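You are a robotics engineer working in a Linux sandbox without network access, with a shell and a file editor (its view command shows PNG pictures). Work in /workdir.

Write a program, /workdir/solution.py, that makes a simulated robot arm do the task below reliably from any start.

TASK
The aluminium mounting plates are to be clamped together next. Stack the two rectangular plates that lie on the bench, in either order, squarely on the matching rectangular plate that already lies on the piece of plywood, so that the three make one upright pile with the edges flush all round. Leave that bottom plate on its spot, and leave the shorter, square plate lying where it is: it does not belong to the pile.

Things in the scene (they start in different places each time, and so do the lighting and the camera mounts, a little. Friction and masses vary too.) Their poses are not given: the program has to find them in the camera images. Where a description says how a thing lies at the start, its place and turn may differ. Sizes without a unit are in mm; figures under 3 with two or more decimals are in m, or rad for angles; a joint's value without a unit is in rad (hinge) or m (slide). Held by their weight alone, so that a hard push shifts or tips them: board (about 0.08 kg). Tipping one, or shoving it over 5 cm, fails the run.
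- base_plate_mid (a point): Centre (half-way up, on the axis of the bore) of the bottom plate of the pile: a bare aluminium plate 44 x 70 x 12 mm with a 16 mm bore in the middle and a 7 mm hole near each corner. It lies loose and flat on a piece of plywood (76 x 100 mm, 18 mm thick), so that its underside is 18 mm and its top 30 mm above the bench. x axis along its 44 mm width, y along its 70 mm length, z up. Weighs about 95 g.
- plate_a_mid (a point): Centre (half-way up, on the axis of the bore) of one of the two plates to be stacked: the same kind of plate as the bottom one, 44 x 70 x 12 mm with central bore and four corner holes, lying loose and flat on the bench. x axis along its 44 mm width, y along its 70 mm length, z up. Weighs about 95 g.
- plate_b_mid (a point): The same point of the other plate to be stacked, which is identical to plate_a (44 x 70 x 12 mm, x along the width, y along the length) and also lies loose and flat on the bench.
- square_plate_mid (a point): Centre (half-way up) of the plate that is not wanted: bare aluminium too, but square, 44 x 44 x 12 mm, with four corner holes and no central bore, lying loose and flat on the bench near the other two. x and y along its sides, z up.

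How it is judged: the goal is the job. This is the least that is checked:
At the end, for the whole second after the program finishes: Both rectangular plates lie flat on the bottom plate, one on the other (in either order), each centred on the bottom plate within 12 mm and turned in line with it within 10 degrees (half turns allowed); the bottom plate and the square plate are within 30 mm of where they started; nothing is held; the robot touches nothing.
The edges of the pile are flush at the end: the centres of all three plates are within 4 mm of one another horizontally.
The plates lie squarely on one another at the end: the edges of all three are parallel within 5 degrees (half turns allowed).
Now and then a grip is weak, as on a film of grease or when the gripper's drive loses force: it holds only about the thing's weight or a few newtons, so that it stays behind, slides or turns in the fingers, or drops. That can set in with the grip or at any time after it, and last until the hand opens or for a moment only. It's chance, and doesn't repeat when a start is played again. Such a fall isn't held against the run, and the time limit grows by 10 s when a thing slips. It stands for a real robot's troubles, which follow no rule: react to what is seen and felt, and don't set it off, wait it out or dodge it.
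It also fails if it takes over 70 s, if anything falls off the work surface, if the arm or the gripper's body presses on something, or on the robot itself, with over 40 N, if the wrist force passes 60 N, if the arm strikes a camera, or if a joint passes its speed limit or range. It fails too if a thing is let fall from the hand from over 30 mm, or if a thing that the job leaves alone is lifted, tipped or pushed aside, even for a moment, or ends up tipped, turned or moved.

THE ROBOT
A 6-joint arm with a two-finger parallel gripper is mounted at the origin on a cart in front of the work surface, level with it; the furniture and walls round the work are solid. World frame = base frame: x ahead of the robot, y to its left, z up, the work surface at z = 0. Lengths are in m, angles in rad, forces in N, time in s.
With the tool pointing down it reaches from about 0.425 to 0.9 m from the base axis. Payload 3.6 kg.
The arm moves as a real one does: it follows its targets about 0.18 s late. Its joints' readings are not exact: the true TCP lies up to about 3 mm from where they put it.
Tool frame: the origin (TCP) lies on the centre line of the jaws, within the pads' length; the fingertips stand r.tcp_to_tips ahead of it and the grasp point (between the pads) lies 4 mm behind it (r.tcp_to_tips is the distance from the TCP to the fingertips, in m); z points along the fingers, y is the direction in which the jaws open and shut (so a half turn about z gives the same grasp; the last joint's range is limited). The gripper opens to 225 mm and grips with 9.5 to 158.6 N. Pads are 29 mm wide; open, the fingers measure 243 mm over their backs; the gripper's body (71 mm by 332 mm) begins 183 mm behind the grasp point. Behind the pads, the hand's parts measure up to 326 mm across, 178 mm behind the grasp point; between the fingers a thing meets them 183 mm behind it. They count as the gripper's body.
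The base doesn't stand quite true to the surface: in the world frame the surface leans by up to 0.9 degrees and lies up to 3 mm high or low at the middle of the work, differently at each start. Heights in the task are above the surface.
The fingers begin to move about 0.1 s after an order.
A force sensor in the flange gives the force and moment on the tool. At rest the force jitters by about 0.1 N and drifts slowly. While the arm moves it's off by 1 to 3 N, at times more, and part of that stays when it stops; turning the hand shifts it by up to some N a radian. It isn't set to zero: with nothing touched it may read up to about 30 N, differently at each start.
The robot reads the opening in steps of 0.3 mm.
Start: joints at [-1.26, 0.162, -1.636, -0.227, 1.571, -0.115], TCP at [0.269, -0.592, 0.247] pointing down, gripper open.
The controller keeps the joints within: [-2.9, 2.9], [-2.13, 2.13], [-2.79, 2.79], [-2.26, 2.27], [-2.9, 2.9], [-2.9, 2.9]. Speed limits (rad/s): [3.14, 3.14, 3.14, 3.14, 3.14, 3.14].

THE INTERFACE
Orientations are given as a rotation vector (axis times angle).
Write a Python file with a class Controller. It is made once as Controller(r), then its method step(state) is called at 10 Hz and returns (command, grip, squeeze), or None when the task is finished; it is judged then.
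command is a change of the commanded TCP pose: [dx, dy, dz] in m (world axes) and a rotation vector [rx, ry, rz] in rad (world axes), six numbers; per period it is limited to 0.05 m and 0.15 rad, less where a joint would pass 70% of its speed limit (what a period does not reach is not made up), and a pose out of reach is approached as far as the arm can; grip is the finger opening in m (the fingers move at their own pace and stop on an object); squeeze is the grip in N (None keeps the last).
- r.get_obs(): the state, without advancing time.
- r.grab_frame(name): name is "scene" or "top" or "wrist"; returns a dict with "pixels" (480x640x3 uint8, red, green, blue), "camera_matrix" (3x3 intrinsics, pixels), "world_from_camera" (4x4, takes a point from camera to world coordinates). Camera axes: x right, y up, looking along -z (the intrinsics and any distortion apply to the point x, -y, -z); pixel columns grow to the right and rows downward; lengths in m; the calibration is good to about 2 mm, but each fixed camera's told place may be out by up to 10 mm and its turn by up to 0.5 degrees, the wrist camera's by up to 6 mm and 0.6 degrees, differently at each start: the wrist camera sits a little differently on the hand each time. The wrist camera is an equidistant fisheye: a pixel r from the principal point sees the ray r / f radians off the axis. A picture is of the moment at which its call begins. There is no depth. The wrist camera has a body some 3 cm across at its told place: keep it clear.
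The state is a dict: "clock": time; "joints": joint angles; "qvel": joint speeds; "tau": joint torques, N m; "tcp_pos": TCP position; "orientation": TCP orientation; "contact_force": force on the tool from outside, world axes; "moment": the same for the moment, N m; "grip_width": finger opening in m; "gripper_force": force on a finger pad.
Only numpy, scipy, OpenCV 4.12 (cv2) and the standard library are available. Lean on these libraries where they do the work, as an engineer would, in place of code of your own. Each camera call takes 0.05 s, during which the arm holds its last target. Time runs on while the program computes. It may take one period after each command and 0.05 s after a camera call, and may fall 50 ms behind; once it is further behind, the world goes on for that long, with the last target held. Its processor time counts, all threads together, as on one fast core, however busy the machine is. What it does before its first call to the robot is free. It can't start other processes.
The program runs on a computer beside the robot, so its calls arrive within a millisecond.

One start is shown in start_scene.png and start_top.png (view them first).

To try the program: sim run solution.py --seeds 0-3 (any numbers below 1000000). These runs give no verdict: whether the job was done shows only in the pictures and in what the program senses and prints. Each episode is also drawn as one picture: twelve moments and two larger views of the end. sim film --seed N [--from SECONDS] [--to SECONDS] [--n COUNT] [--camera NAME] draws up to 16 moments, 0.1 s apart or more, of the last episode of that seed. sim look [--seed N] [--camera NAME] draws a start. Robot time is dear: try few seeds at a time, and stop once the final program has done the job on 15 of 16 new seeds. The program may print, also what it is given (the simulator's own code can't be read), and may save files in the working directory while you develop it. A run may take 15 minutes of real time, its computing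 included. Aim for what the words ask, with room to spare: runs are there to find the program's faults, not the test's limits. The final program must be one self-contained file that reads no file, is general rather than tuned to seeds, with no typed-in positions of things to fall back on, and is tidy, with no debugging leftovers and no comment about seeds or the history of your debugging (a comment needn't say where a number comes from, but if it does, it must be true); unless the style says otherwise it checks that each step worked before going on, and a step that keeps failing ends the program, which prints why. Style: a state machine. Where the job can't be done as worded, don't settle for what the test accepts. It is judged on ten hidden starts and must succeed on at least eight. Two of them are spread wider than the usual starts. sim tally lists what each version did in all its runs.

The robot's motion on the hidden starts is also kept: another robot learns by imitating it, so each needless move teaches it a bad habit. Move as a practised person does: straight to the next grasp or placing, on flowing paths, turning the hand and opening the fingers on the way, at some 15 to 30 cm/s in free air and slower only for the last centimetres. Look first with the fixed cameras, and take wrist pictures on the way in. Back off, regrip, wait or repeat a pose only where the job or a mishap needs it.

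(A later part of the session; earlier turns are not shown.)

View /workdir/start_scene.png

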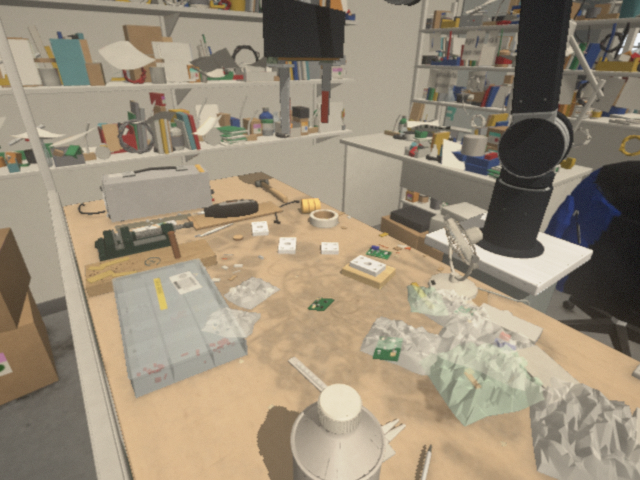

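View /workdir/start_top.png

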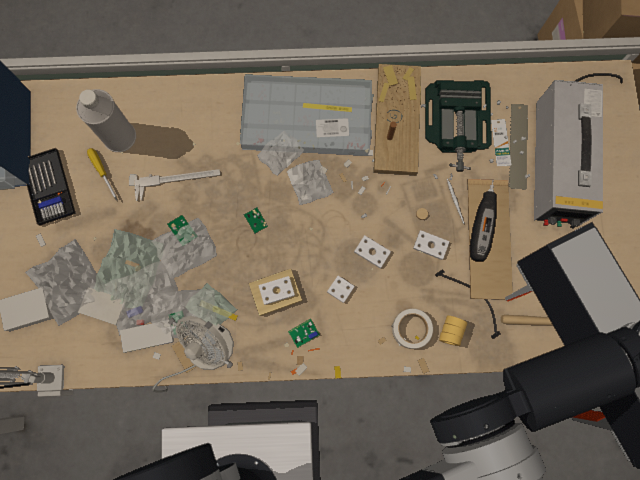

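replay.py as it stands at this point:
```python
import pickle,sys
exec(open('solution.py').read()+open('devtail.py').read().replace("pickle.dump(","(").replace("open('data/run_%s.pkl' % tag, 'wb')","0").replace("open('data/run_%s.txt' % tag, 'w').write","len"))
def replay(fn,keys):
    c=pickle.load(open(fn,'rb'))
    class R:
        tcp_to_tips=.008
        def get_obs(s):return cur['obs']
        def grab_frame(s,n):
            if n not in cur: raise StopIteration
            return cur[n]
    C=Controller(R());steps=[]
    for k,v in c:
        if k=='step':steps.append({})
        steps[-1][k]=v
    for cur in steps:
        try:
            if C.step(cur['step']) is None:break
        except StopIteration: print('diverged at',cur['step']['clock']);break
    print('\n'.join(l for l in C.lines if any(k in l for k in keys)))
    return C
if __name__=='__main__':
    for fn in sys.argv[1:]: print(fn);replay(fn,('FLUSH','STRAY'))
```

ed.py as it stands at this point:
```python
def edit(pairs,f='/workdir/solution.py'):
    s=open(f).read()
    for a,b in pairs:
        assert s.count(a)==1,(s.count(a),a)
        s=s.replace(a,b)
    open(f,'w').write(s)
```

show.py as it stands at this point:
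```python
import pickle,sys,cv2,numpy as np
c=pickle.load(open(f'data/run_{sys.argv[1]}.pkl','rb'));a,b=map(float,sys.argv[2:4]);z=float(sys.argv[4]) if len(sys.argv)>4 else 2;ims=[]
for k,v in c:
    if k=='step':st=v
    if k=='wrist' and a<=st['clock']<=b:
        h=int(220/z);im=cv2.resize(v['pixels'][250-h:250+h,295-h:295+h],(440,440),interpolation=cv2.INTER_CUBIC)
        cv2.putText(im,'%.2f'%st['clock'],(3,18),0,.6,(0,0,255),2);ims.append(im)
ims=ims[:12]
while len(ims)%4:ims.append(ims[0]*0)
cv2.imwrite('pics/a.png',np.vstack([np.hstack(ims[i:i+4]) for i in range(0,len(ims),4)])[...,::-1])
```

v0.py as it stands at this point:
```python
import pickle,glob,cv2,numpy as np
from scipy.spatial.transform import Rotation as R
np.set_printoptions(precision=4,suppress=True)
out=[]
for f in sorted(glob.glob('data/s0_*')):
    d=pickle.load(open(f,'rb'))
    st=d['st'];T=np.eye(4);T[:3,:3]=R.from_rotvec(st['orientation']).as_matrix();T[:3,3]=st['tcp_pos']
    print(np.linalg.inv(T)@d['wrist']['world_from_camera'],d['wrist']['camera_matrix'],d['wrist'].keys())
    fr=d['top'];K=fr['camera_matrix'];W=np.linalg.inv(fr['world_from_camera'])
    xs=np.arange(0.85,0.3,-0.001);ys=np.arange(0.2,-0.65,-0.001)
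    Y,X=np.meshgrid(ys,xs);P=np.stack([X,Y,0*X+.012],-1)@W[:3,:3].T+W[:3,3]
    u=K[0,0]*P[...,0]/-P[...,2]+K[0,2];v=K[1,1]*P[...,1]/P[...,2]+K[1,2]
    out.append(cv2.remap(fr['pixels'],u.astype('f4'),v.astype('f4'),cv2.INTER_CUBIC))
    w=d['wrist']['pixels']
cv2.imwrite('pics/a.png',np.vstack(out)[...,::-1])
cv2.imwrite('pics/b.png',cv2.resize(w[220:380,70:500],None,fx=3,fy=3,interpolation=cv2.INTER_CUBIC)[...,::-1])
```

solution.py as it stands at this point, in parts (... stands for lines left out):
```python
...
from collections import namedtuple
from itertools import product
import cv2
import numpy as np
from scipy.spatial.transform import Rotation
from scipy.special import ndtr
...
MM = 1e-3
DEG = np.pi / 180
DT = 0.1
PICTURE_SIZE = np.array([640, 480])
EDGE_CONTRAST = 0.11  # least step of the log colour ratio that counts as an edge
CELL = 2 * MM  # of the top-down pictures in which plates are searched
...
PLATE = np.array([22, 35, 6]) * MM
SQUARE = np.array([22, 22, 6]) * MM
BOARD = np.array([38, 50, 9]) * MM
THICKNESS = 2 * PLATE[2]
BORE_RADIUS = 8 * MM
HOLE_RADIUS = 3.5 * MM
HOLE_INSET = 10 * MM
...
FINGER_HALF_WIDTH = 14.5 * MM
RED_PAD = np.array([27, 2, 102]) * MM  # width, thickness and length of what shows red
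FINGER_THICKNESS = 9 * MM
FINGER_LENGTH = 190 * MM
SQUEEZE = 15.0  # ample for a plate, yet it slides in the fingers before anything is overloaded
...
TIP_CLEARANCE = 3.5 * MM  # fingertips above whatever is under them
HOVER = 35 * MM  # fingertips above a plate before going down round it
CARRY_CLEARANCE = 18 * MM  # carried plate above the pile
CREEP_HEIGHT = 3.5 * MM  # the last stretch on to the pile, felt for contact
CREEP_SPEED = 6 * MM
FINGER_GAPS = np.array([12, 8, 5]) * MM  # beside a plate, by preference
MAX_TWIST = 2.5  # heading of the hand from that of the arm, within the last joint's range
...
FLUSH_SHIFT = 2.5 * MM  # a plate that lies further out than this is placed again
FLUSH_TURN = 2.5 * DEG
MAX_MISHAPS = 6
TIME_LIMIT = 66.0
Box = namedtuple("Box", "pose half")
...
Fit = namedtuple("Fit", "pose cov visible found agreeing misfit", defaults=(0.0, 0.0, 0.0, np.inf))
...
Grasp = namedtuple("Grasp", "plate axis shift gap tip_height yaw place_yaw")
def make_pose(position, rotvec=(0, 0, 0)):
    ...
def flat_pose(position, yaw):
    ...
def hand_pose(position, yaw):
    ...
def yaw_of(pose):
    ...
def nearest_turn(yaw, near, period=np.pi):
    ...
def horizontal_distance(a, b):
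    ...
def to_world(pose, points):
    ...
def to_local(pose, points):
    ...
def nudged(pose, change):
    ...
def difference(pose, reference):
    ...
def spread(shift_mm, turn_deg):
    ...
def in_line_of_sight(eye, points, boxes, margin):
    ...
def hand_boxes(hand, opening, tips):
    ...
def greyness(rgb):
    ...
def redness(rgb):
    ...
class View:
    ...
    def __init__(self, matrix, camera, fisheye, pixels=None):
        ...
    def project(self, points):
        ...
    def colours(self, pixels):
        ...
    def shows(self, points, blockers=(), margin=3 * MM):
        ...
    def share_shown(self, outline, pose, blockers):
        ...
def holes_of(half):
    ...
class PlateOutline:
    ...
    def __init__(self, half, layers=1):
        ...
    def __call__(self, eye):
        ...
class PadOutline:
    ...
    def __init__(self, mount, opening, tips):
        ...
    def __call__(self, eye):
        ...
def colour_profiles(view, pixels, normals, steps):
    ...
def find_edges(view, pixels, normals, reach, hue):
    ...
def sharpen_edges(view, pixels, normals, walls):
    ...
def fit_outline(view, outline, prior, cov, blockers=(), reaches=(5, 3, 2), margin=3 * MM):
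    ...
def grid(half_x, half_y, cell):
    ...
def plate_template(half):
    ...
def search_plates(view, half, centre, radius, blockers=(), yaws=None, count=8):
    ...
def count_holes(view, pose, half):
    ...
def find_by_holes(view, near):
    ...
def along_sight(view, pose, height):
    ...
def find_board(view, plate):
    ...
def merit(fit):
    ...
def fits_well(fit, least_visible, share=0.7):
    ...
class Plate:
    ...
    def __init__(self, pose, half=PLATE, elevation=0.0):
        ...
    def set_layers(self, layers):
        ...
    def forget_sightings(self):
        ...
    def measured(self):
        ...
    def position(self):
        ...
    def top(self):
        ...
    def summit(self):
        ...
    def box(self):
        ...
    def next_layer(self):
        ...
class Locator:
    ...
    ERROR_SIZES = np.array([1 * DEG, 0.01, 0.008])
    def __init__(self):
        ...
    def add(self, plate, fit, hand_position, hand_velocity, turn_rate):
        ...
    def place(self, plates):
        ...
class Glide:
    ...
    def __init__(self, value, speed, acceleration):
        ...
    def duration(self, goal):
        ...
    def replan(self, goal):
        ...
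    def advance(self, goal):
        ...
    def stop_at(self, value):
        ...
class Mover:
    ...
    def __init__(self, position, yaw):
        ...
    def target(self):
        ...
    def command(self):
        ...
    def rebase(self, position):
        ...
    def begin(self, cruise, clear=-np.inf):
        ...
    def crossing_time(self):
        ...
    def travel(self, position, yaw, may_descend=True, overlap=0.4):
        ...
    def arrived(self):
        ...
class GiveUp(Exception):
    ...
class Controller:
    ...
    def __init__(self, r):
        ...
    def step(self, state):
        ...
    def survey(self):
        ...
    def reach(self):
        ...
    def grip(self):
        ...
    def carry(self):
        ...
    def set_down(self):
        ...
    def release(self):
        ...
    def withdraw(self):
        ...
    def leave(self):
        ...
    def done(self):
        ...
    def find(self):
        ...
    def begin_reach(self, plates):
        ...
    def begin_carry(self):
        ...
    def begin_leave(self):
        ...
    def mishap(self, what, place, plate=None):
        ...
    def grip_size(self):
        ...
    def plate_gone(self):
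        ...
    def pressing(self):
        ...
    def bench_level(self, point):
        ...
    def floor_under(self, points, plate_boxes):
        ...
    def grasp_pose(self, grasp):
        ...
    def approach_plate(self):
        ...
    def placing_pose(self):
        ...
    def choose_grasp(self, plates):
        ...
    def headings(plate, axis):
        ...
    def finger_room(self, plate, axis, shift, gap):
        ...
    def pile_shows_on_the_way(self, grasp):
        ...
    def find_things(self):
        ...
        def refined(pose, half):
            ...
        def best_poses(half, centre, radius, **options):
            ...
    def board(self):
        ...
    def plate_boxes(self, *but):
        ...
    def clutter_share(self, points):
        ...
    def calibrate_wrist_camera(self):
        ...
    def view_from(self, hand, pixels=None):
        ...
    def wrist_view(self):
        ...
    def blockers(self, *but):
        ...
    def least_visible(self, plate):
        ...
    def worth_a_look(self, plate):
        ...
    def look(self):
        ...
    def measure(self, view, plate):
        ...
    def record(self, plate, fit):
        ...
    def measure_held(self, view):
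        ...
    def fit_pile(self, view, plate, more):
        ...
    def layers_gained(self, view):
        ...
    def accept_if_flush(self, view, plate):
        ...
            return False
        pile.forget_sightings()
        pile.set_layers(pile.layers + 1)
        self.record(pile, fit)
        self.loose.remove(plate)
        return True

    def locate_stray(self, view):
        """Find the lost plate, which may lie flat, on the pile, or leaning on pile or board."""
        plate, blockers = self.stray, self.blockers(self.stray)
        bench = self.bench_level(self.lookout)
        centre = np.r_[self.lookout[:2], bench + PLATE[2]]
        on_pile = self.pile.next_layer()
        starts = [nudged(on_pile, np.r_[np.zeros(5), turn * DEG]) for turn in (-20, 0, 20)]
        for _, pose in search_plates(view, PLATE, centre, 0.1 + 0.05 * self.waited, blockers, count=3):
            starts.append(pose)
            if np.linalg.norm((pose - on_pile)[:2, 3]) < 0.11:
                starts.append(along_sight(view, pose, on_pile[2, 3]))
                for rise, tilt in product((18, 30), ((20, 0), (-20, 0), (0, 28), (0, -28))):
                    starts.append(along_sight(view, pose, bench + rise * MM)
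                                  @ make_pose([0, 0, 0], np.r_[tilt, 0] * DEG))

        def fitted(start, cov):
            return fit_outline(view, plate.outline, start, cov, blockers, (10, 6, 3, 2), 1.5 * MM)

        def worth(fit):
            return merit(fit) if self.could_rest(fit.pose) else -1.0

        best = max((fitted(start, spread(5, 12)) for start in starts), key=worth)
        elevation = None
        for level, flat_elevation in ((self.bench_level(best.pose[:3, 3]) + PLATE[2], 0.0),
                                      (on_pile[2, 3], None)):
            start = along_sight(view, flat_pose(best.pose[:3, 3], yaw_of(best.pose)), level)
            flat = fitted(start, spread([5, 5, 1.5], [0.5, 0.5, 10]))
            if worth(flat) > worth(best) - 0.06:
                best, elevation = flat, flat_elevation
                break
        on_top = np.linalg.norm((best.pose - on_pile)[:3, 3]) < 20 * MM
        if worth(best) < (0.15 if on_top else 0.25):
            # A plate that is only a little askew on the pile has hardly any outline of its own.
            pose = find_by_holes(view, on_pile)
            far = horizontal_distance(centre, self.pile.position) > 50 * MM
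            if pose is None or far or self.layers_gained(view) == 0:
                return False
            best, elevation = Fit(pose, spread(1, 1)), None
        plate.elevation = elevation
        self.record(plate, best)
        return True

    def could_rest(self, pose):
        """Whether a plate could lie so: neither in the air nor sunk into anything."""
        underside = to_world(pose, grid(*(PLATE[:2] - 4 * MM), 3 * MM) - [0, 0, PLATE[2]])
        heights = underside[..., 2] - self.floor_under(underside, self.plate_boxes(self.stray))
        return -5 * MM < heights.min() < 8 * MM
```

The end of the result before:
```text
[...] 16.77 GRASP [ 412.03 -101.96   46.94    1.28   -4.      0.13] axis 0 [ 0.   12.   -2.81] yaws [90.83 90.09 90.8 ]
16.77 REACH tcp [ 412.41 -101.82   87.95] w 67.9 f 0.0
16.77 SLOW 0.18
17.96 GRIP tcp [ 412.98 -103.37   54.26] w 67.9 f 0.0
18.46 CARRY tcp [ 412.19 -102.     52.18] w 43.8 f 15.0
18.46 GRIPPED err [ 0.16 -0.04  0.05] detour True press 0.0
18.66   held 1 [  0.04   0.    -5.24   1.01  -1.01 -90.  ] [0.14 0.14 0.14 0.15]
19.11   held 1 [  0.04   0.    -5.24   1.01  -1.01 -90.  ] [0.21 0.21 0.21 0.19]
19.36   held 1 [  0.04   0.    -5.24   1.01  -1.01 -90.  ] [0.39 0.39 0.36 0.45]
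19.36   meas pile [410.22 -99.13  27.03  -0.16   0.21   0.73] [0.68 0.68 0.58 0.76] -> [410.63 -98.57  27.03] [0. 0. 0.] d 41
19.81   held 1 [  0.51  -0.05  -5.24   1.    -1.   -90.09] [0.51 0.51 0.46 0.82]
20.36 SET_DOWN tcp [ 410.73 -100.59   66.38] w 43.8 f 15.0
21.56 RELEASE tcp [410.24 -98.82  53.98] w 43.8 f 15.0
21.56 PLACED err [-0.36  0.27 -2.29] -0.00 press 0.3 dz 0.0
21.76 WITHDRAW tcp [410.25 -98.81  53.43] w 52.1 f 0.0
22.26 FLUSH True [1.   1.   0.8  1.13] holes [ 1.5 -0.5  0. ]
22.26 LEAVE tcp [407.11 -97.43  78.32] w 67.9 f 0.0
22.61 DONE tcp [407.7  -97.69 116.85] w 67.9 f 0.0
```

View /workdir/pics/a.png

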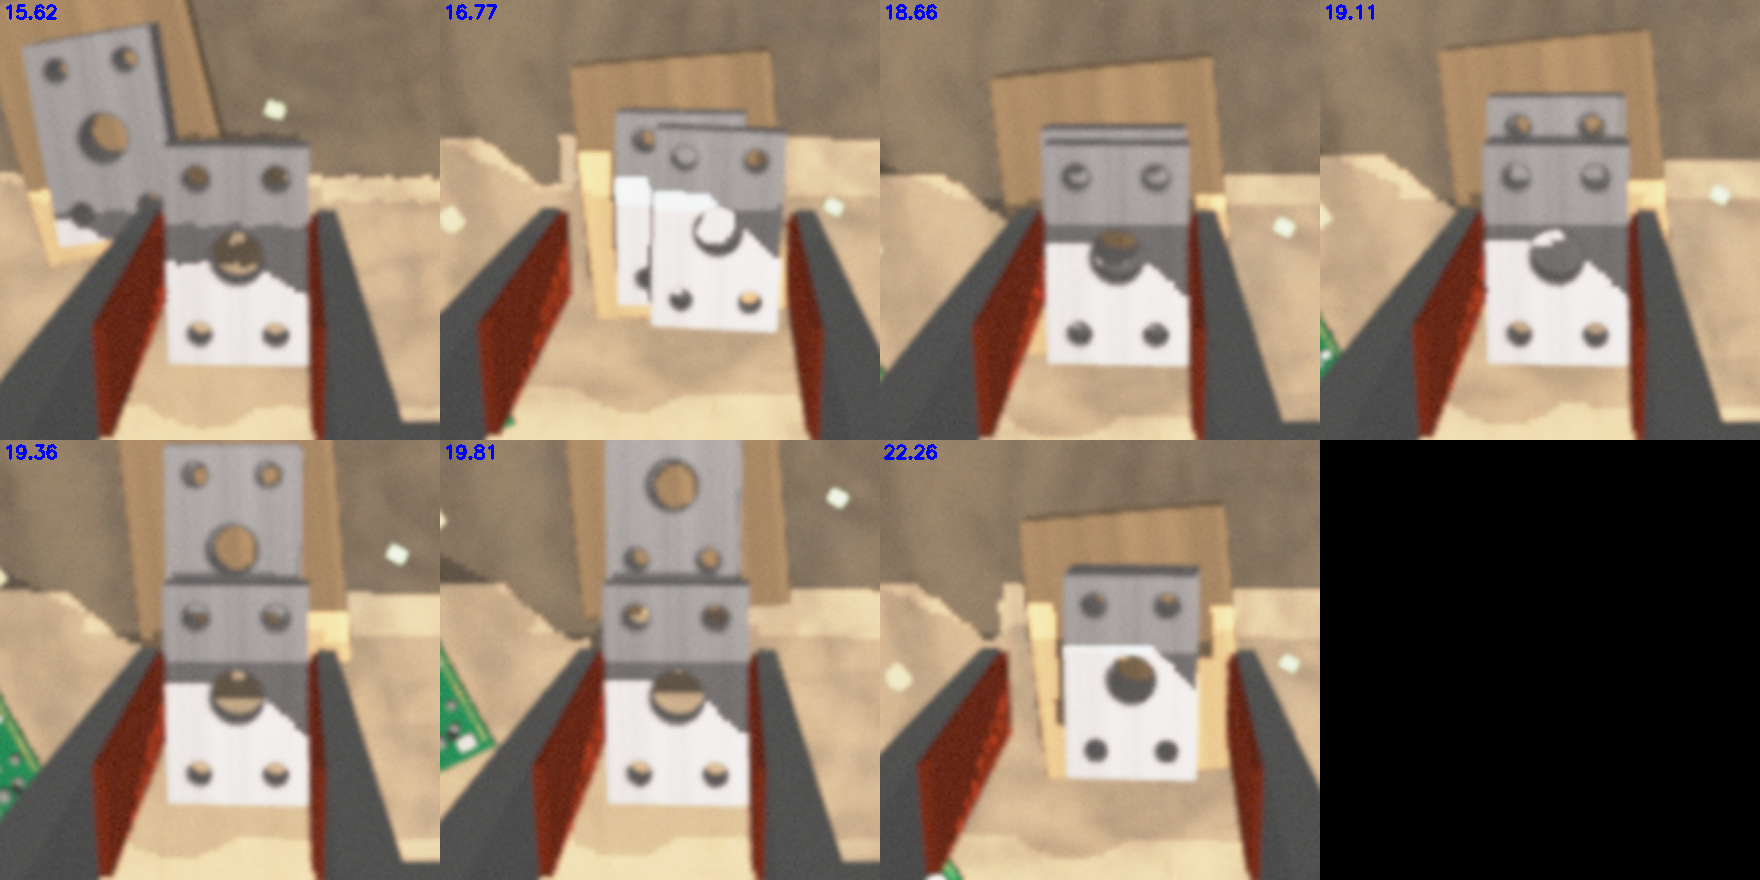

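```bash
cd /workdir && cp data/run_228097.pkl old2/drop31.pkl; cp data/run_224760.pkl old2/drop30.pkl; cat > t17.py <<'E'
from replay import *
import replay as rp, io, contextlib
old=rp._Base.locate_stray
res=[];ims=[]
def ls(s,view):
    rp.LOG.clear();t=time.process_time();ok=old(s,view);t=time.process_time()-t
    res.append('--- t %.2f pile %s hand %s took %.2f'%(s.obs['clock'],pp(s.pile.pose),s.position*1e3,t))
    if '-v' in sys.argv:
        for f in rp.LOG: res.append('  %s %s merit %.2f rest %s'%(pp(f.pose),np.array(f[2:]),merit(f),s.could_rest(f.pose)))
    h=find_by_holes(view,s.pile.next_layer());res.append('holes %s'%(None if h is None else pp(h)))
    res.append('=> %s %s %s'%(ok,pp(s.stray.pose),s.stray.elevation))
    u=view.project(s.stray.position).astype(int)
    im=cv2.resize(view.pixels[u[1]-75:u[1]+75,u[0]-75:u[0]+75].astype('u1'),None,fx=3,fy=3,interpolation=cv2.INTER_CUBIC)
    for pl,col in((s.stray,(255,0,0)),(s.pile,(0,0,255))):
      for q in view.project(to_world(pl.pose,pl.outline(to_local(pl.pose,view.eye))[0])): cv2.circle(im,tuple(((q-u+75.5)*3).astype(int)),1,col,-1)
    ims.append(im)
    return ok
rp._Base.locate_stray=ls
for fn in sys.argv[1:]:
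    if fn=='-v':continue
    with contextlib.redirect_stdout(io.StringIO()): replay(fn,())
print('\n'.join(res))
while len(ims)%4:ims.append(ims[0]*0)
cv2.imwrite('pics/a.png',np.vstack([np.hstack(ims[i:i+4]) for i in range(0,len(ims),4)])[...,::-1])
E
python3 t17.py -v old2/drop31.pkl | tail -45; python3 t17.py old2/drop3?.pkl
```

View /workdir/pics/a.png

```text
  [ 410.28 -148.13   23.58   27.6    34.55    5.89] [0.43 0.24 0.2  1.05] merit -0.02 rest False
  [ 408.79 -144.83   26.93  -12.82  -35.94    7.98] [0.38 0.22 0.19 0.65] merit -0.01 rest False
  [ 410.73 -144.01   27.54   -1.79   43.94   -0.65] [0.51 0.33 0.31 0.68] merit 0.12 rest False
  [ 409.55 -143.93   27.74   -7.45  -36.59    3.44] [0.53 0.36 0.34 0.66] merit 0.15 rest False
  [ 410.16 -194.41    4.85   -0.02    0.04    3.  ] [0.35 0.35 0.35 0.22] merit 0.35 rest True
holes [411.91 -97.94  34.57   0.     0.     0.53]
=> True [ 409.16 -195.17    4.89    0.      0.      3.  ] 0.0
--- t 16.77 pile [ 411.38 -100.75   22.62    0.      0.      0.8 ] hand [ 412.41 -101.82   87.95] took 0.16
  [ 422.54 -102.88   45.6    -6.57    4.91   -3.03] [0.3  0.26 0.26 0.41] merit 0.23 rest False
  [ 412.04 -101.97   47.      1.28   -4.      0.13] [0.38 0.33 0.33 0.44] merit 0.29 rest True
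  [ 412.15 -101.83   46.93   -0.14   -6.48    1.22] [0.28 0.25 0.25 0.38] merit 0.21 rest True
  [ 406.32 -100.47    4.59    0.07    0.11    0.5 ] [0.19 0.19 0.19 0.51] merit 0.19 rest False
  [411.74 -90.96  46.25   0.01   1.01   0.08] [0.31 0.16 0.16 0.48] merit 0.02 rest True
  [407.78 -97.75  16.51  19.89   0.81  -1.41] [0.18 0.18 0.18 0.22] merit 0.18 rest False
  [408.   -97.74  16.48 -19.82   1.01   2.29] [0.1  0.1  0.1  0.21] merit 0.10 rest False
  [407.93 -97.74  16.49  -0.08  28.19   0.88] [0.15 0.15 0.15 0.2 ] merit 0.15 rest False
  [406.6  -97.75  16.66   0.34 -27.82   0.9 ] [0.27 0.27 0.27 0.42] merit 0.27 rest False
  [407.6  -95.02  28.64  20.     0.     0.  ] [ 0.  0.  0. inf] merit 0.00 rest False
  [ 409.21 -101.29   29.29  -19.57    3.8     2.61] [0.22 0.22 0.22 0.36] merit 0.22 rest False
  [ 409.64 -100.18   29.08   -4.69   27.3     0.45] [0.21 0.21 0.21 0.32] merit 0.21 rest False
  [408.48 -99.94  29.17  -5.32 -27.92   2.13] [0.23 0.23 0.23 0.44] merit 0.23 rest False
  [ 425.65 -114.92   10.21  -25.58  -10.73    2.25] [0.28 0.28 0.23 1.39] merit 0.17 rest False
  [ 424.64 -103.43   42.81   -3.63   -2.99    0.05] [0.42 0.42 0.39 0.66] merit 0.35 rest False
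  [ 425.51 -119.58   17.05   23.87   -2.87    0.38] [0.29 0.28 0.28 0.15] merit 0.27 rest False
  [ 425.04 -108.07   28.11  -11.69   -3.27    0.15] [0.42 0.42 0.36 0.98] merit 0.31 rest False
  [ 424.37 -108.09   27.76  -14.29    4.41   -0.9 ] [0.42 0.42 0.35 1.01] merit 0.28 rest False
  [ 426.26 -113.22   15.8   -13.48  -27.1     5.56] [0.25 0.25 0.25 0.25] merit 0.25 rest False
  [ 424.9  -105.37   35.53   -7.86   -2.92    0.27] [0.4  0.4  0.35 0.81] merit 0.31 rest False
  [ 424.88 -106.82   33.41  -21.73   -2.38   -0.22] [0.4  0.4  0.32 1.19] merit 0.24 rest False
  [ 424.36 -105.46   35.65   -8.35    1.9    -0.56] [0.4  0.4  0.35 0.92] merit 0.30 rest False
  [ 425.15 -108.49   28.08  -14.47  -26.36    4.73] [0.27 0.27 0.27 0.28] merit 0.27 rest False
  [ 344.66 -137.55    4.64    0.      0.    157.5 ] [ 0.  0.  0. inf] merit 0.00 rest True
  [ 356.67 -123.6    46.24    2.34    7.97 -173.12] [0.14 0.08 0.07 0.97] merit 0.00 rest False
  [ 347.48 -133.61   16.64    5.45   27.39  155.36] [ 0.  0.  0. inf] merit 0.00 rest False
  [ 341.04 -132.96   18.52  -14.12  -31.31  166.84] [0.34 0.03 0.03 0.72] merit -0.28 rest True
  [ 346.21 -133.21   16.73  -41.17    5.32  158.39] [0.08 0.03 0.02 1.02] merit -0.03 rest True
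  [ 347.48 -133.61   16.64   38.22   -7.6   153.3 ] [ 0.  0.  0. inf] merit 0.00 rest True
  [ 345.39 -130.49   29.67   42.95   32.44   98.19] [0.15 0.11 0.07 3.25] merit 0.00 rest True
  [ 344.97 -129.76   30.4    -6.96  -37.84  167.15] [0.39 0.05 0.05 0.89] merit -0.29 rest False
  [ 349.36 -129.76   28.82  -73.72    3.24  119.42] [0.17 0.1  0.07 3.35] merit -0.02 rest True
  [ 350.31 -129.66   28.64   38.22   -7.6   153.3 ] [ 0.  0.  0. inf] merit 0.00 rest True
  [ 409.61 -113.05    4.63    0.      0.      0.09] [ 0.  0.  0. inf] merit 0.00 rest False
  [ 412.35 -101.94   46.62    0.     -0.01   -1.42] [0.2  0.16 0.16 0.19] merit 0.11 rest True
holes [ 423.41 -103.08   46.62    0.      0.      0.8 ]
=> True [ 412.03 -101.96   46.94    1.28   -4.      0.13] None
--- t 7.53 pile [443.94 -92.12  21.85   0.     0.   161.25] hand [ 448.96 -111.51   68.05] took 0.16
holes [446.33 -89.76  33.85   0.     0.   161.25]
=> True [ 497.42 -153.      3.63    0.      0.    164.01] 0.0
--- t 19.25 pile [443.95 -91.09  18.72   0.     0.   161.1 ] hand [441.96 -90.03 107.62] took 0.17
holes [449.32 -92.4   42.72   0.     0.   161.1 ]
=> True [449.22 -92.43  42.19   0.     0.   161.1 ] None
--- t 6.48 pile [ 411.44 -100.94   22.57    0.      0.      0.53] hand [ 412.07 -112.99   73.18] took 0.16
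holes [411.91 -97.94  34.57   0.     0.     0.53]
=> True [ 409.16 -195.17    4.89    0.      0.      3.  ] 0.0
--- t 16.77 pile [ 411.38 -100.75   22.62    0.      0.      0.8 ] hand [ 412.41 -101.82   87.95] took 0.16
holes [ 423.41 -103.08   46.62    0.      0.      0.8 ]
=> True [ 412.03 -101.96   46.94    1.28   -4.      0.13] None
```

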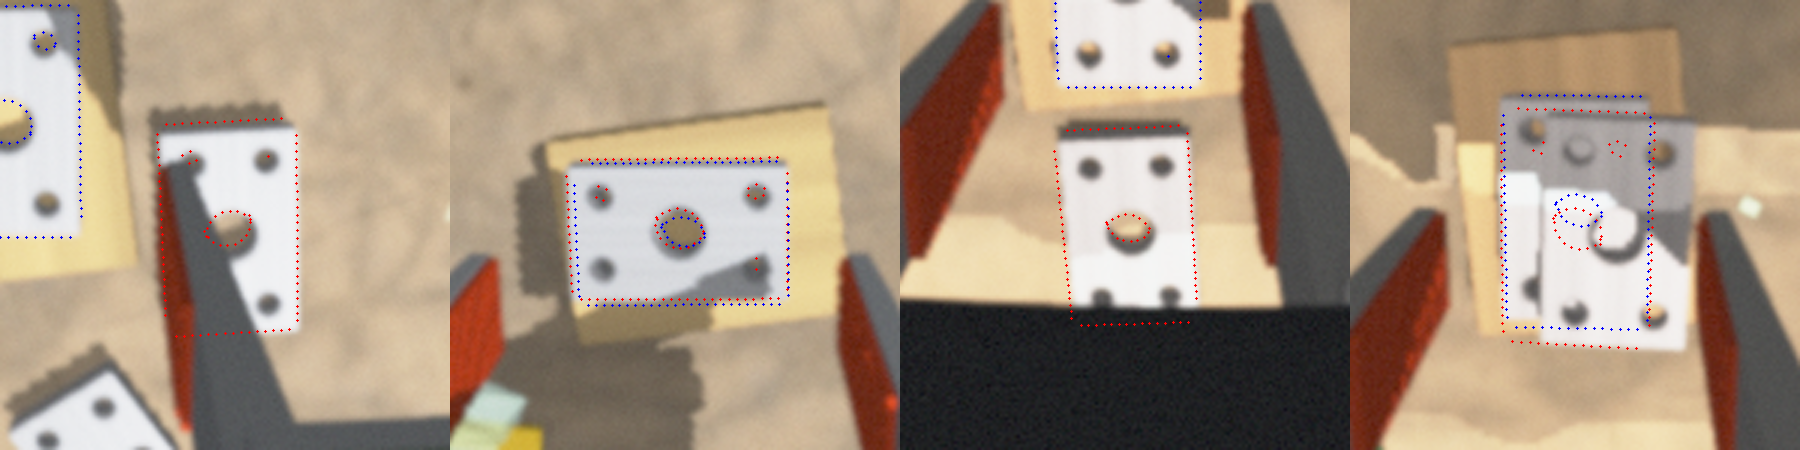

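```bash
cd /workdir && python3 - <<'E'
from ed import edit
s=open('solution.py').read()
a=s.index('    def locate_stray');b=s.index('    def could_rest')
edit([(s[a:b],'''    def locate_stray(self, view):
        """Find the lost plate, which may lie flat on the bench or the pile, or lean on something."""
        plate, blockers = self.stray, self.blockers(self.stray)
        bench = self.bench_level(self.lookout)
        centre = np.r_[self.lookout[:2], bench + PLATE[2]]
        on_pile = self.pile.next_layer()
        flat, leaning = spread([5, 5, 1], [0.5, 0.5, 10]), spread(5, 12)
        guesses = []  # pose, its covariance, elevation
        for _, pose in search_plates(view, PLATE, centre, 0.1 + 0.05 * self.waited, blockers, count=3):
            guesses += [(pose, flat, 0.0), (along_sight(view, pose, bench + THICKNESS), leaning, None)]
            if horizontal_distance(pose[:3, 3], self.pile.position) < 0.11:
                guesses.append((along_sight(view, pose, on_pile[2, 3]), flat, None))
                for rise, tilt in product((18, 30), ((20, 0), (-20, 0), (0, 28), (0, -28))):
                    tilted = pose @ make_pose([0, 0, 0], np.r_[tilt, 0] * DEG)
                    guesses.append((along_sight(view, tilted, bench + rise * MM), leaning, None))
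        # A plate that is only a little askew on the pile has hardly any outline of its own.
        best_worth, best, elevation = 0.25, None, None
        if horizontal_distance(centre, self.pile.position) < 50 * MM and self.layers_gained(view) != 0:
            if (pose := find_by_holes(view, on_pile)) is not None:
                best = Fit(pose, spread(1, 2))
                guesses.append((pose, flat, None))
        for pose, cov, guessed_elevation in guesses:
            fit = fit_outline(view, plate.outline, pose, cov, blockers, (10, 6, 3, 2), 2 * MM)
            worth = merit(fit) + 0.06 * (cov is flat)
            if worth > best_worth and self.could_rest(fit.pose):
                best_worth, best, elevation = worth, fit, guessed_elevation
        if best is None:
            return False
        plate.elevation = elevation
        self.record(plate, best)
        return True

''')],f='/workdir/solution.py')
E
python3 t17.py old2/drop3?.pkl; mk(){ (cat solution.py devtail.py; echo "DROP=($1)"; cat drop.py) > dev.py; }; mk .04,.06; sim run dev.py --seeds 32
```

```text
--- t 7.53 pile [443.94 -92.12  21.85   0.     0.   161.25] hand [ 448.96 -111.51   68.05] took 0.15
holes [446.33 -89.76  33.85   0.     0.   161.25]
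=> True [ 497.45 -153.21    3.      0.      0.    163.98] 0.0
--- t 19.25 pile [443.93 -91.08  18.66   0.     0.   161.1 ] hand [441.96 -90.03 107.62] took 0.17
holes [449.3  -92.39  42.66   0.     0.   161.1 ]
=> True [449.2  -92.42  42.13   0.     0.   161.1 ] None
--- t 6.48 pile [ 411.44 -100.94   22.57    0.      0.      0.53] hand [ 412.07 -112.99   73.18] took 0.16
holes [411.91 -97.94  34.57   0.     0.     0.53]
=> True [ 409.18 -195.27    4.63    0.      0.      3.1 ] 0.0
--- t 16.77 pile [ 411.37 -100.77   22.55    0.      0.      0.8 ] hand [ 412.41 -101.82   87.95] took 0.16
holes [ 423.41 -103.11   46.55    0.      0.      0.8 ]
=> True [ 424.05 -102.64   46.32   -0.02   -0.05   -0.58] None
seed 32: ran (22.47 s, 0.57 s of it while the program computed)
  peaks (forces smoothed over 0.04 s; joint_speed as a share of its limit): {'wrist_N': 10.57, 'joint_speed': 0.51}
  printed:
    6.4 s: the plate slipped from the fingers
    16.1 s: the plate slipped from the fingers
    Both plates lie flush on the bottom plate.
    tag 260432
    0.00 GRASP [ 566.13 -414.36    6.02   -0.01    0.01  120.44] axis 0 [ 0.  12.  -2.5] yaws [-65.6   30.44  89.1 ]
    0.00 SLOW 0.34
    3.67 GRIPPED err [ 0.24 -0.48  0.8 ] detour False press 0.0
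    5.97 GRASP-DROP at d 29
    7.03 STRAY True [440.58 -56.21  37.54  -0.02   0.     0.84] None [0.37 0.37 0.37 0.23]
    7.03 GRASP [440.58 -56.21  37.54  -0.02   0.     0.84] axis 0 [ 0.  12.  -1.1] yaws [90.15 90.84 89.92]
    7.03 SLOW 0.20
    8.73 GRIPPED err [ 0.12 -0.42 -0.  ] detour True press 0.0
    11.43 PLACED err [0.23 0.46 0.01] -0.00 press 8.9 dz -0.2
    11.63 GRASP [ 388.17 -221.71    7.59    0.      0.     53.76] axis 1 [ 0.   12.   -2.49] yaws [89.64 53.76 -0.45]
    12.13 FLUSH True [1.   1.   0.98 0.5 ] holes [0.  0.5 0. ]
    14.33 GRIPPED err [0.22 0.21 0.19] detour False press 0.0
    15.68 GRASP-DROP at d 58
    16.68 STRAY True [420.78 -78.48  46.57   0.     0.02   3.91] None [ 0.  0.  0. inf]
    16.68 GRASP [420.78 -78.48  46.57   0.     0.02   3.91] axis 1 [ 0.   12.   -0.85] yaws [-0.63  3.91 -0.67]
    16.68 SLOW 0.19
    18.32 GRIPPED err [ 0.08  0.45 -0.03] detour False press 0.0
    20.12 PLACED err [ 0.08 -0.28  0.05] 0.00 press 8.6 dz 0.4
    20.82 FLUSH True [1.   1.   0.94 0.27] holes [1.  0.5 0. ]
seed 32 drawn, picture: /workdir/pics/film_24_32.png
1 run
```

```bash
cd /workdir && cp data/run_260432.pkl old2/drop32.pkl; python3 t17.py old2/drop32.pkl; cp pics/a.png pics/b.png;  python3 show.py 260432 15.3 26 2.6; python3 -c "
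import cv2,numpy as np
a=cv2.imread('pics/a.png');b=cv2.imread('pics/b.png')[:,:a.shape[1]];cv2.imwrite('pics/a.png',np.vstack([b,a]))"; sed -n '/15.68/,$p' data/run_260432.txt
```

View /workdir/pics/a.png

```text
--- t 7.03 pile [436.54 -52.07  26.94   0.     0.    -0.08] hand [434.61 -53.32  80.58] took 0.18
holes [440.13 -57.51  38.94   0.     0.     0.92]
=> True [440.58 -56.21  37.54  -0.02   0.     0.84] None
--- t 16.68 pile [438.04 -51.43  24.22   0.     0.    -0.67] hand [429.24 -61.53  88.07] took 0.17
holes [440.02 -52.96  48.22   0.     0.    -0.67]
=> True [420.78 -78.48  46.57   0.     0.02   3.91] None
15.68 GRASP-DROP at d 58
16.08 FIND tcp [435.7 -57.1  66.8] w 65.6 f 0.0
16.68 STRAY True [420.78 -78.48  46.57   0.     0.02   3.91] None [ 0.  0.  0. inf]
16.68 GRASP [420.78 -78.48  46.57   0.     0.02   3.91] axis 1 [ 0.   12.   -0.85] yaws [-0.63  3.91 -0.67]
16.68 REACH tcp [429.24 -61.53  88.07] w 93.9 f 0.0
16.68 SLOW 0.19
17.07   meas tgt [420.95 -78.74  47.37   0.     0.05   4.08] [0.59 0.59 0.59 0.21] -> [420.72 -78.48  46.68] [0. 0. 0.] d 8
17.07   meas pile [436.76 -50.85  22.89  -0.03   0.1   -0.72] [0.59 0.59 0.56 0.14] -> [437.15 -50.41  22.71] [0. 0. 0.] d 25
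17.82 GRIP tcp [422.01 -78.5   57.19] w 93.9 f 0.0
18.32 CARRY tcp [420.8  -78.03  53.8 ] w 69.8 f 15.0
18.32 GRIPPED err [ 0.08  0.45 -0.03] detour False press 0.0
18.52   held 1 [-0.12  0.   -7.12  0.    0.13  0.  ] [0.35 0.35 0.34 0.11]
18.52   meas pile [436.33 -50.61  22.09   0.01   0.07  -0.66] [0.49 0.49 0.46 0.11] -> [437.01 -50.41  22.33] [0. 0. 0.] d 32
18.98   held 1 [-0.12  0.   -7.12  0.    0.13  0.  ] [0.37 0.37 0.37 0.25]
18.98   meas pile [437.29 -50.11  22.75  -0.02   0.06  -0.73] [0.46 0.46 0.43 0.08] -> [437.04 -50.46  22.34] [0. 0. 0.] d 25
19.43 SET_DOWN tcp [440.06 -52.8   64.65] w 69.8 f 15.0
20.12 RELEASE tcp [437.23 -50.74  53.88] w 69.8 f 15.0
20.12 PLACED err [ 0.08 -0.28  0.05] 0.00 press 8.6 dz 0.4
20.32 WITHDRAW tcp [437.44 -50.81  53.58] w 78.1 f 0.0
20.82 FLUSH True [1.   1.   0.94 0.27] holes [1.  0.5 0. ]
20.82 LEAVE tcp [432.77 -49.44  77.51] w 93.9 f 0.0
21.18 DONE tcp [433.32 -49.62 114.3 ] w 93.9 f 0.0
```

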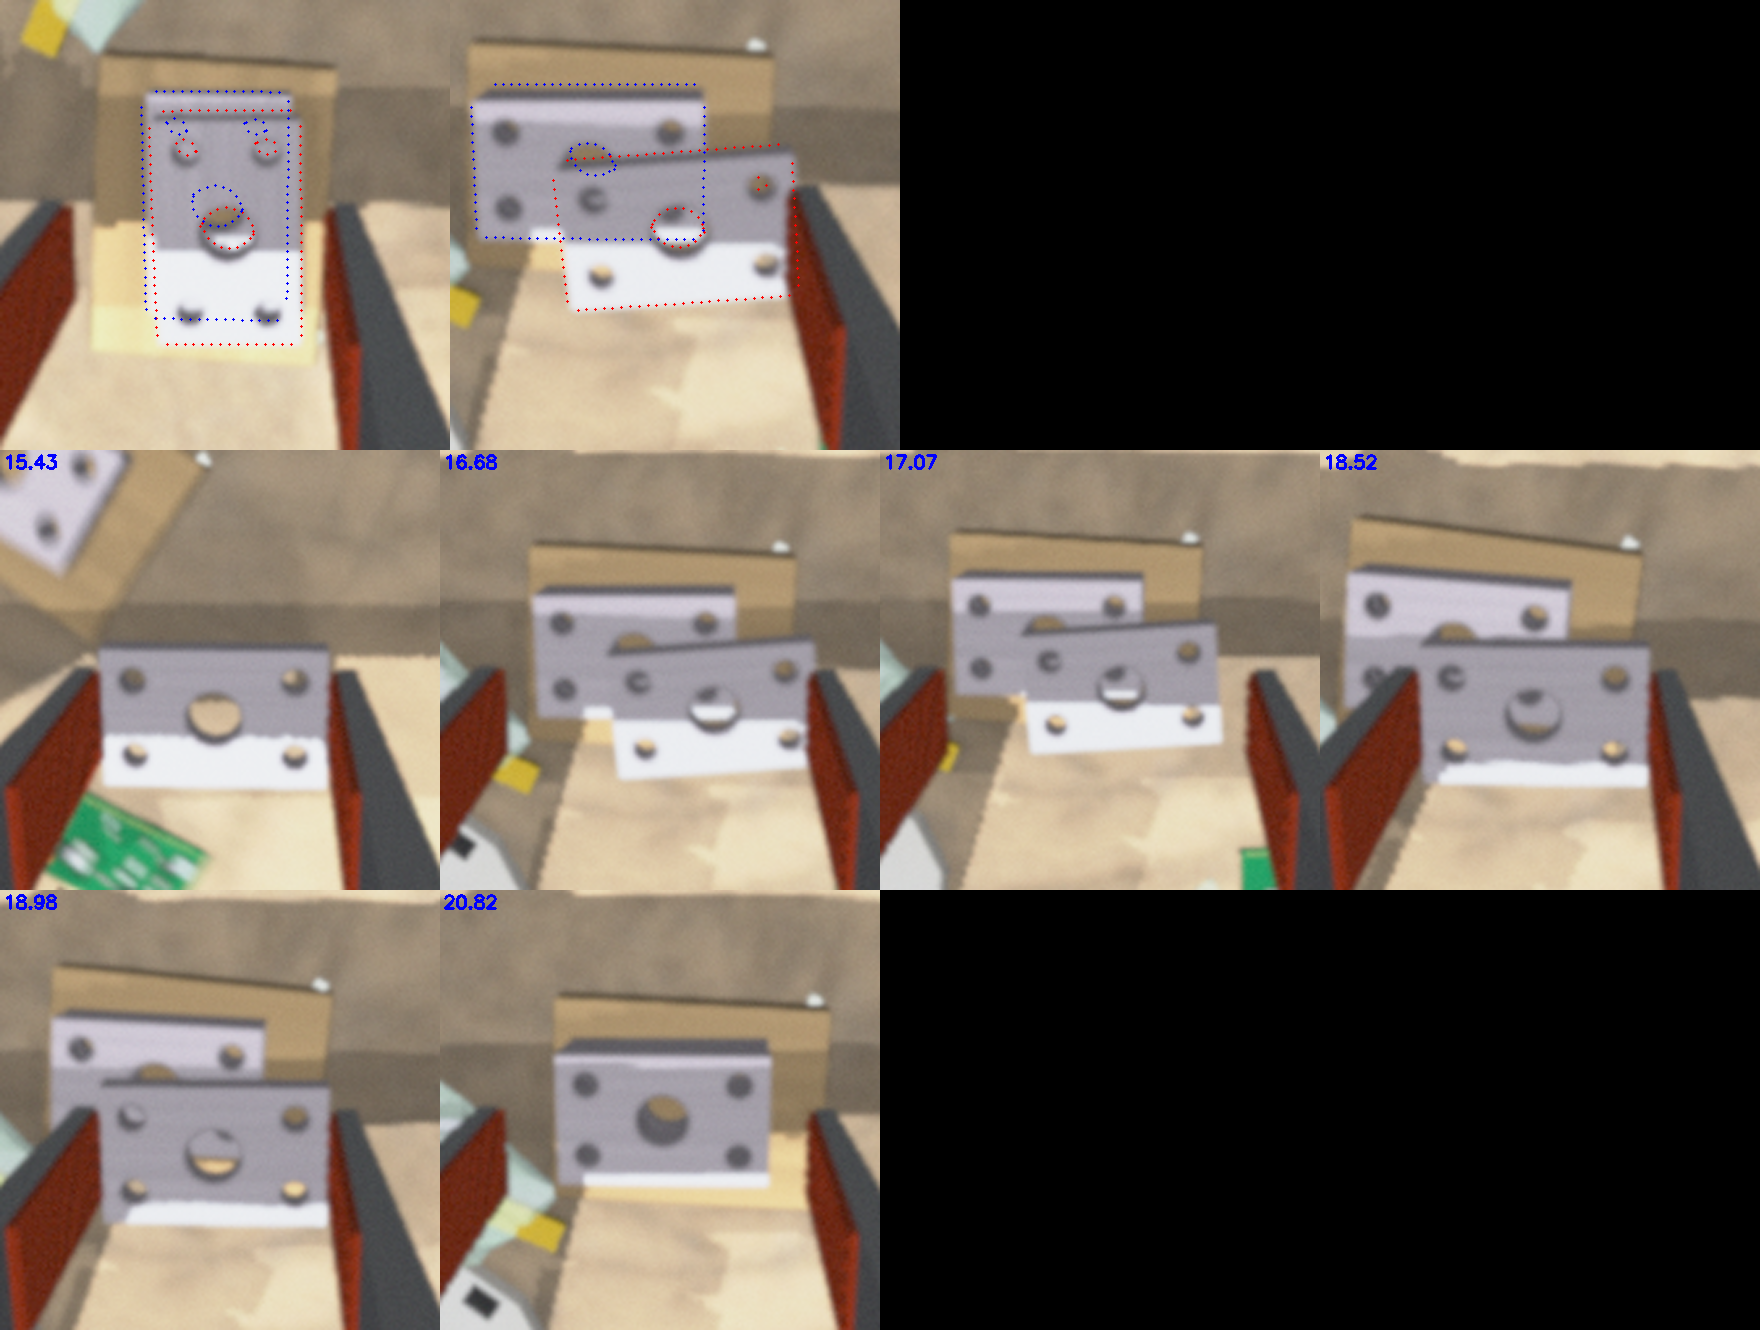

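```bash
cd /workdir && mk(){ (cat solution.py devtail.py; echo "DROP=($1)"; cat drop.py) > dev.py; }; mk .07,.075; sim run dev.py --seeds 55,168
```

```text
seed 55: ran (32.72 s, 1.12 s of it while the program computed)
  peaks (forces smoothed over 0.04 s; joint_speed as a share of its limit): {'wrist_N': 8.78, 'joint_speed': 0.37}
  printed:
    5.8 s: the plate slipped from the fingers
    16.3 s: the plate slipped from the fingers
    18.7 s: the fingers did not close on the plate
    22.2 s: the plate slipped from the fingers
    25.1 s: the fingers did not close on the plate
    Both plates lie flush on the bottom plate.
    tag 246022
    0.00 GRASP [ 455.82 -322.94    6.03   -0.03    0.02  119.32] axis 0 [ 0.   12.   -2.51] yaws [-65.61  29.32  80.77]
    0.00 SLOW 0.41
    3.73 GRIPPED err [ 0.17 -0.39  0.66] detour False press 0.0
    5.38 GRASP-DROP at d 43
    6.28 STRAY True [517.46 -92.86  34.92  -0.04  -0.01 171.58] None [0.11 0.11 0.05 2.01]
    6.28 GRASP [517.46 -92.86  34.92  -0.04  -0.01 171.58] axis 0 [ 0.   12.   -2.51] yaws [81.49 81.58 81.61]
    6.28 SLOW 0.22
    8.01 GRIPPED err [ 0.27 -0.03  0.17] detour True press 0.0
    11.26 PLACED err [ 0.18 -0.07 -2.58] 0.00 press 7.5 dz 0.0
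    11.46 GRASP [ 670.24 -216.9     4.61    0.      0.     34.16] axis 0 [ 0.   12.   -2.48] yaws [ 81.52 124.16  81.47]
    11.96 FLUSH True [1.   1.   0.97 0.42] holes [1.   0.51 0.  ]
    14.51 GRIPPED err [-0.1  -0.   -0.01] detour False press 0.0
    15.86 GRASP-DROP at d 69
    16.86 STRAY True [511.36 -71.13  49.08   0.     0.   165.41] None [0.29 0.18 0.16 0.36]
    16.86 GRASP [511.36 -71.13  49.08   0.     0.   165.41] axis 0 [ 0.  12.  -2.5] yaws [81.42 75.41 81.41]
    16.86 SLOW 0.20
    19.26 STRAY True [ 598.15 -104.07   10.15   21.47    6.32  159.44] None [0.13 0.06 0.05 1.05]
    19.26 GRASP [ 598.15 -104.07   10.15   21.47    6.32  159.44] axis 0 [ 0.    8.   -6.14] yaws [75.41 69.95 81.41]
    19.26 SLOW 0.25
    21.71 GRIPPED err [ 0.01  0.18 -0.03] detour False press 0.0
    22.76 STRAY True [ 665.02 -179.93   13.94  -15.75   -1.47   19.44] None [ 0.  0.  0. inf]
    22.76 GRASP [ 665.02 -179.93   13.94  -15.75   -1.47   19.44] axis 0 [ 0.   12.   -2.96] yaws [ 72.03 109.4   75.91]
    22.76 SLOW 0.18
    25.65 STRAY True [ 594.59 -103.22    8.08    2.72   -8.96  160.62] None [0.73 0.38 0.23 2.22]
    25.65 GRASP [ 594.59 -103.22    8.08    2.72   -8.96  160.62] axis 0 [ 0.   12.   -3.62] yaws [110.23  71.01  74.91]
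    25.65 SLOW 0.16
    28.22 GRIPPED err [-0.1  -0.18 -0.07] detour False press 0.0
    30.37 PLACED err [ 0.33 -0.13  0.35] -0.00 press 6.7 dz 0.3
    30.97 FLUSH True [1.   1.   0.96 0.51] holes [0. 1. 0.]
seed 168: ran (29.82 s, 0.62 s of it while the program computed)
  peaks (forces smoothed over 0.04 s; joint_speed as a share of its limit): {'wrist_N': 8.76, 'joint_speed': 0.36}
  printed:
    5.6 s: the plate slipped from the fingers
    15.6 s: the plate slipped from the fingers
    19.5 s: the plate slipped from the fingers
    22.9 s: the plate slipped from the fingers
    Both plates lie flush on the bottom plate.
    tag 248132
    0.00 GRASP [ 416.84 -304.06    6.     -0.01    0.     29.56] axis 1 [ 0.  12.  -2.5] yaws [-65.6   29.56  23.77]
    0.00 SLOW 0.42
    3.73 GRIPPED err [ 0.18 -0.42  0.65] detour False press 0.0
    5.13 GRASP-DROP at d 68
    6.18 STRAY True [ 440.72 -159.03    5.65    0.      0.     55.43] 0.0 [0.07 0.03 0.01 2.51]
    6.18 GRASP [ 440.72 -159.03    5.65    0.      0.     55.43] axis 0 [ 0.   12.   -2.48] yaws [ 24.25 -34.57 -65.85]
    6.18 SLOW 0.16
    8.95 GRIPPED err [ 0.2  -0.01  0.14] detour False press 0.0
    12.00 PLACED err [ 0.22 -0.02  0.04] 0.00 press 7.8 dz -1.9
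    12.20 GRASP [ 677.08 -223.03    3.19    0.      0.    140.79] axis 1 [ 0.   12.   -2.48] yaws [-64.64 -39.21  25.39]
    12.70 FLUSH True [1.   1.   0.89 0.5 ] holes [ 1.  -0.5  0. ]
    15.10 GRIPPED err [-0.09  0.04 -0.  ] detour False press 0.0
    15.85 STRAY True [ 675.35 -222.84    2.64    0.      0.    141.44] 0.0 [0.33 0.33 0.28 0.96]
    15.85 GRASP [ 675.35 -222.84    2.64    0.      0.    141.44] axis 1 [ 0.   12.   -2.48] yaws [-37.59 -38.56  25.47]
    15.85 SLOW 0.11
    17.61 GRIPPED err [ 0.07 -0.01  0.07] detour False press 0.0
    19.06 GRASP-DROP at d 60
    20.11 STRAY True [ 578.12 -211.06    3.98    0.      0.     32.04] 0.0 [0.19 0.19 0.17 0.14]
    20.11 GRASP [ 578.12 -211.06    3.98    0.      0.     32.04] axis 1 [ 0.   12.   -2.47] yaws [25.7  32.04 25.47]
    20.11 SLOW 0.17
    22.48 GRIPPED err [ 0.04 -0.05 -0.03] detour False press 0.0
    23.43 STRAY True [ 574.74 -209.09    3.93    0.      0.     32.11] 0.0 [0.41 0.03 0.03 0.69]
    23.43 GRASP [ 574.74 -209.09    3.93    0.      0.     32.11] axis 1 [ 0.   12.   -2.48] yaws [31.83 32.11 27.81]
    25.32 GRIPPED err [-0.14 -0.12 -0.06] detour False press 0.0
    27.48 PLACED err [ 0.62 -0.06  0.01] -0.00 press 9.0 dz 1.4
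    28.18 FLUSH True [0.76 0.76 0.73 0.26] holes [1. 1. 0.]
seed 55 drawn, picture: /workdir/pics/film_26_55.png
seed 168 drawn, picture: /workdir/pics/film_26_168.png
2 run
```

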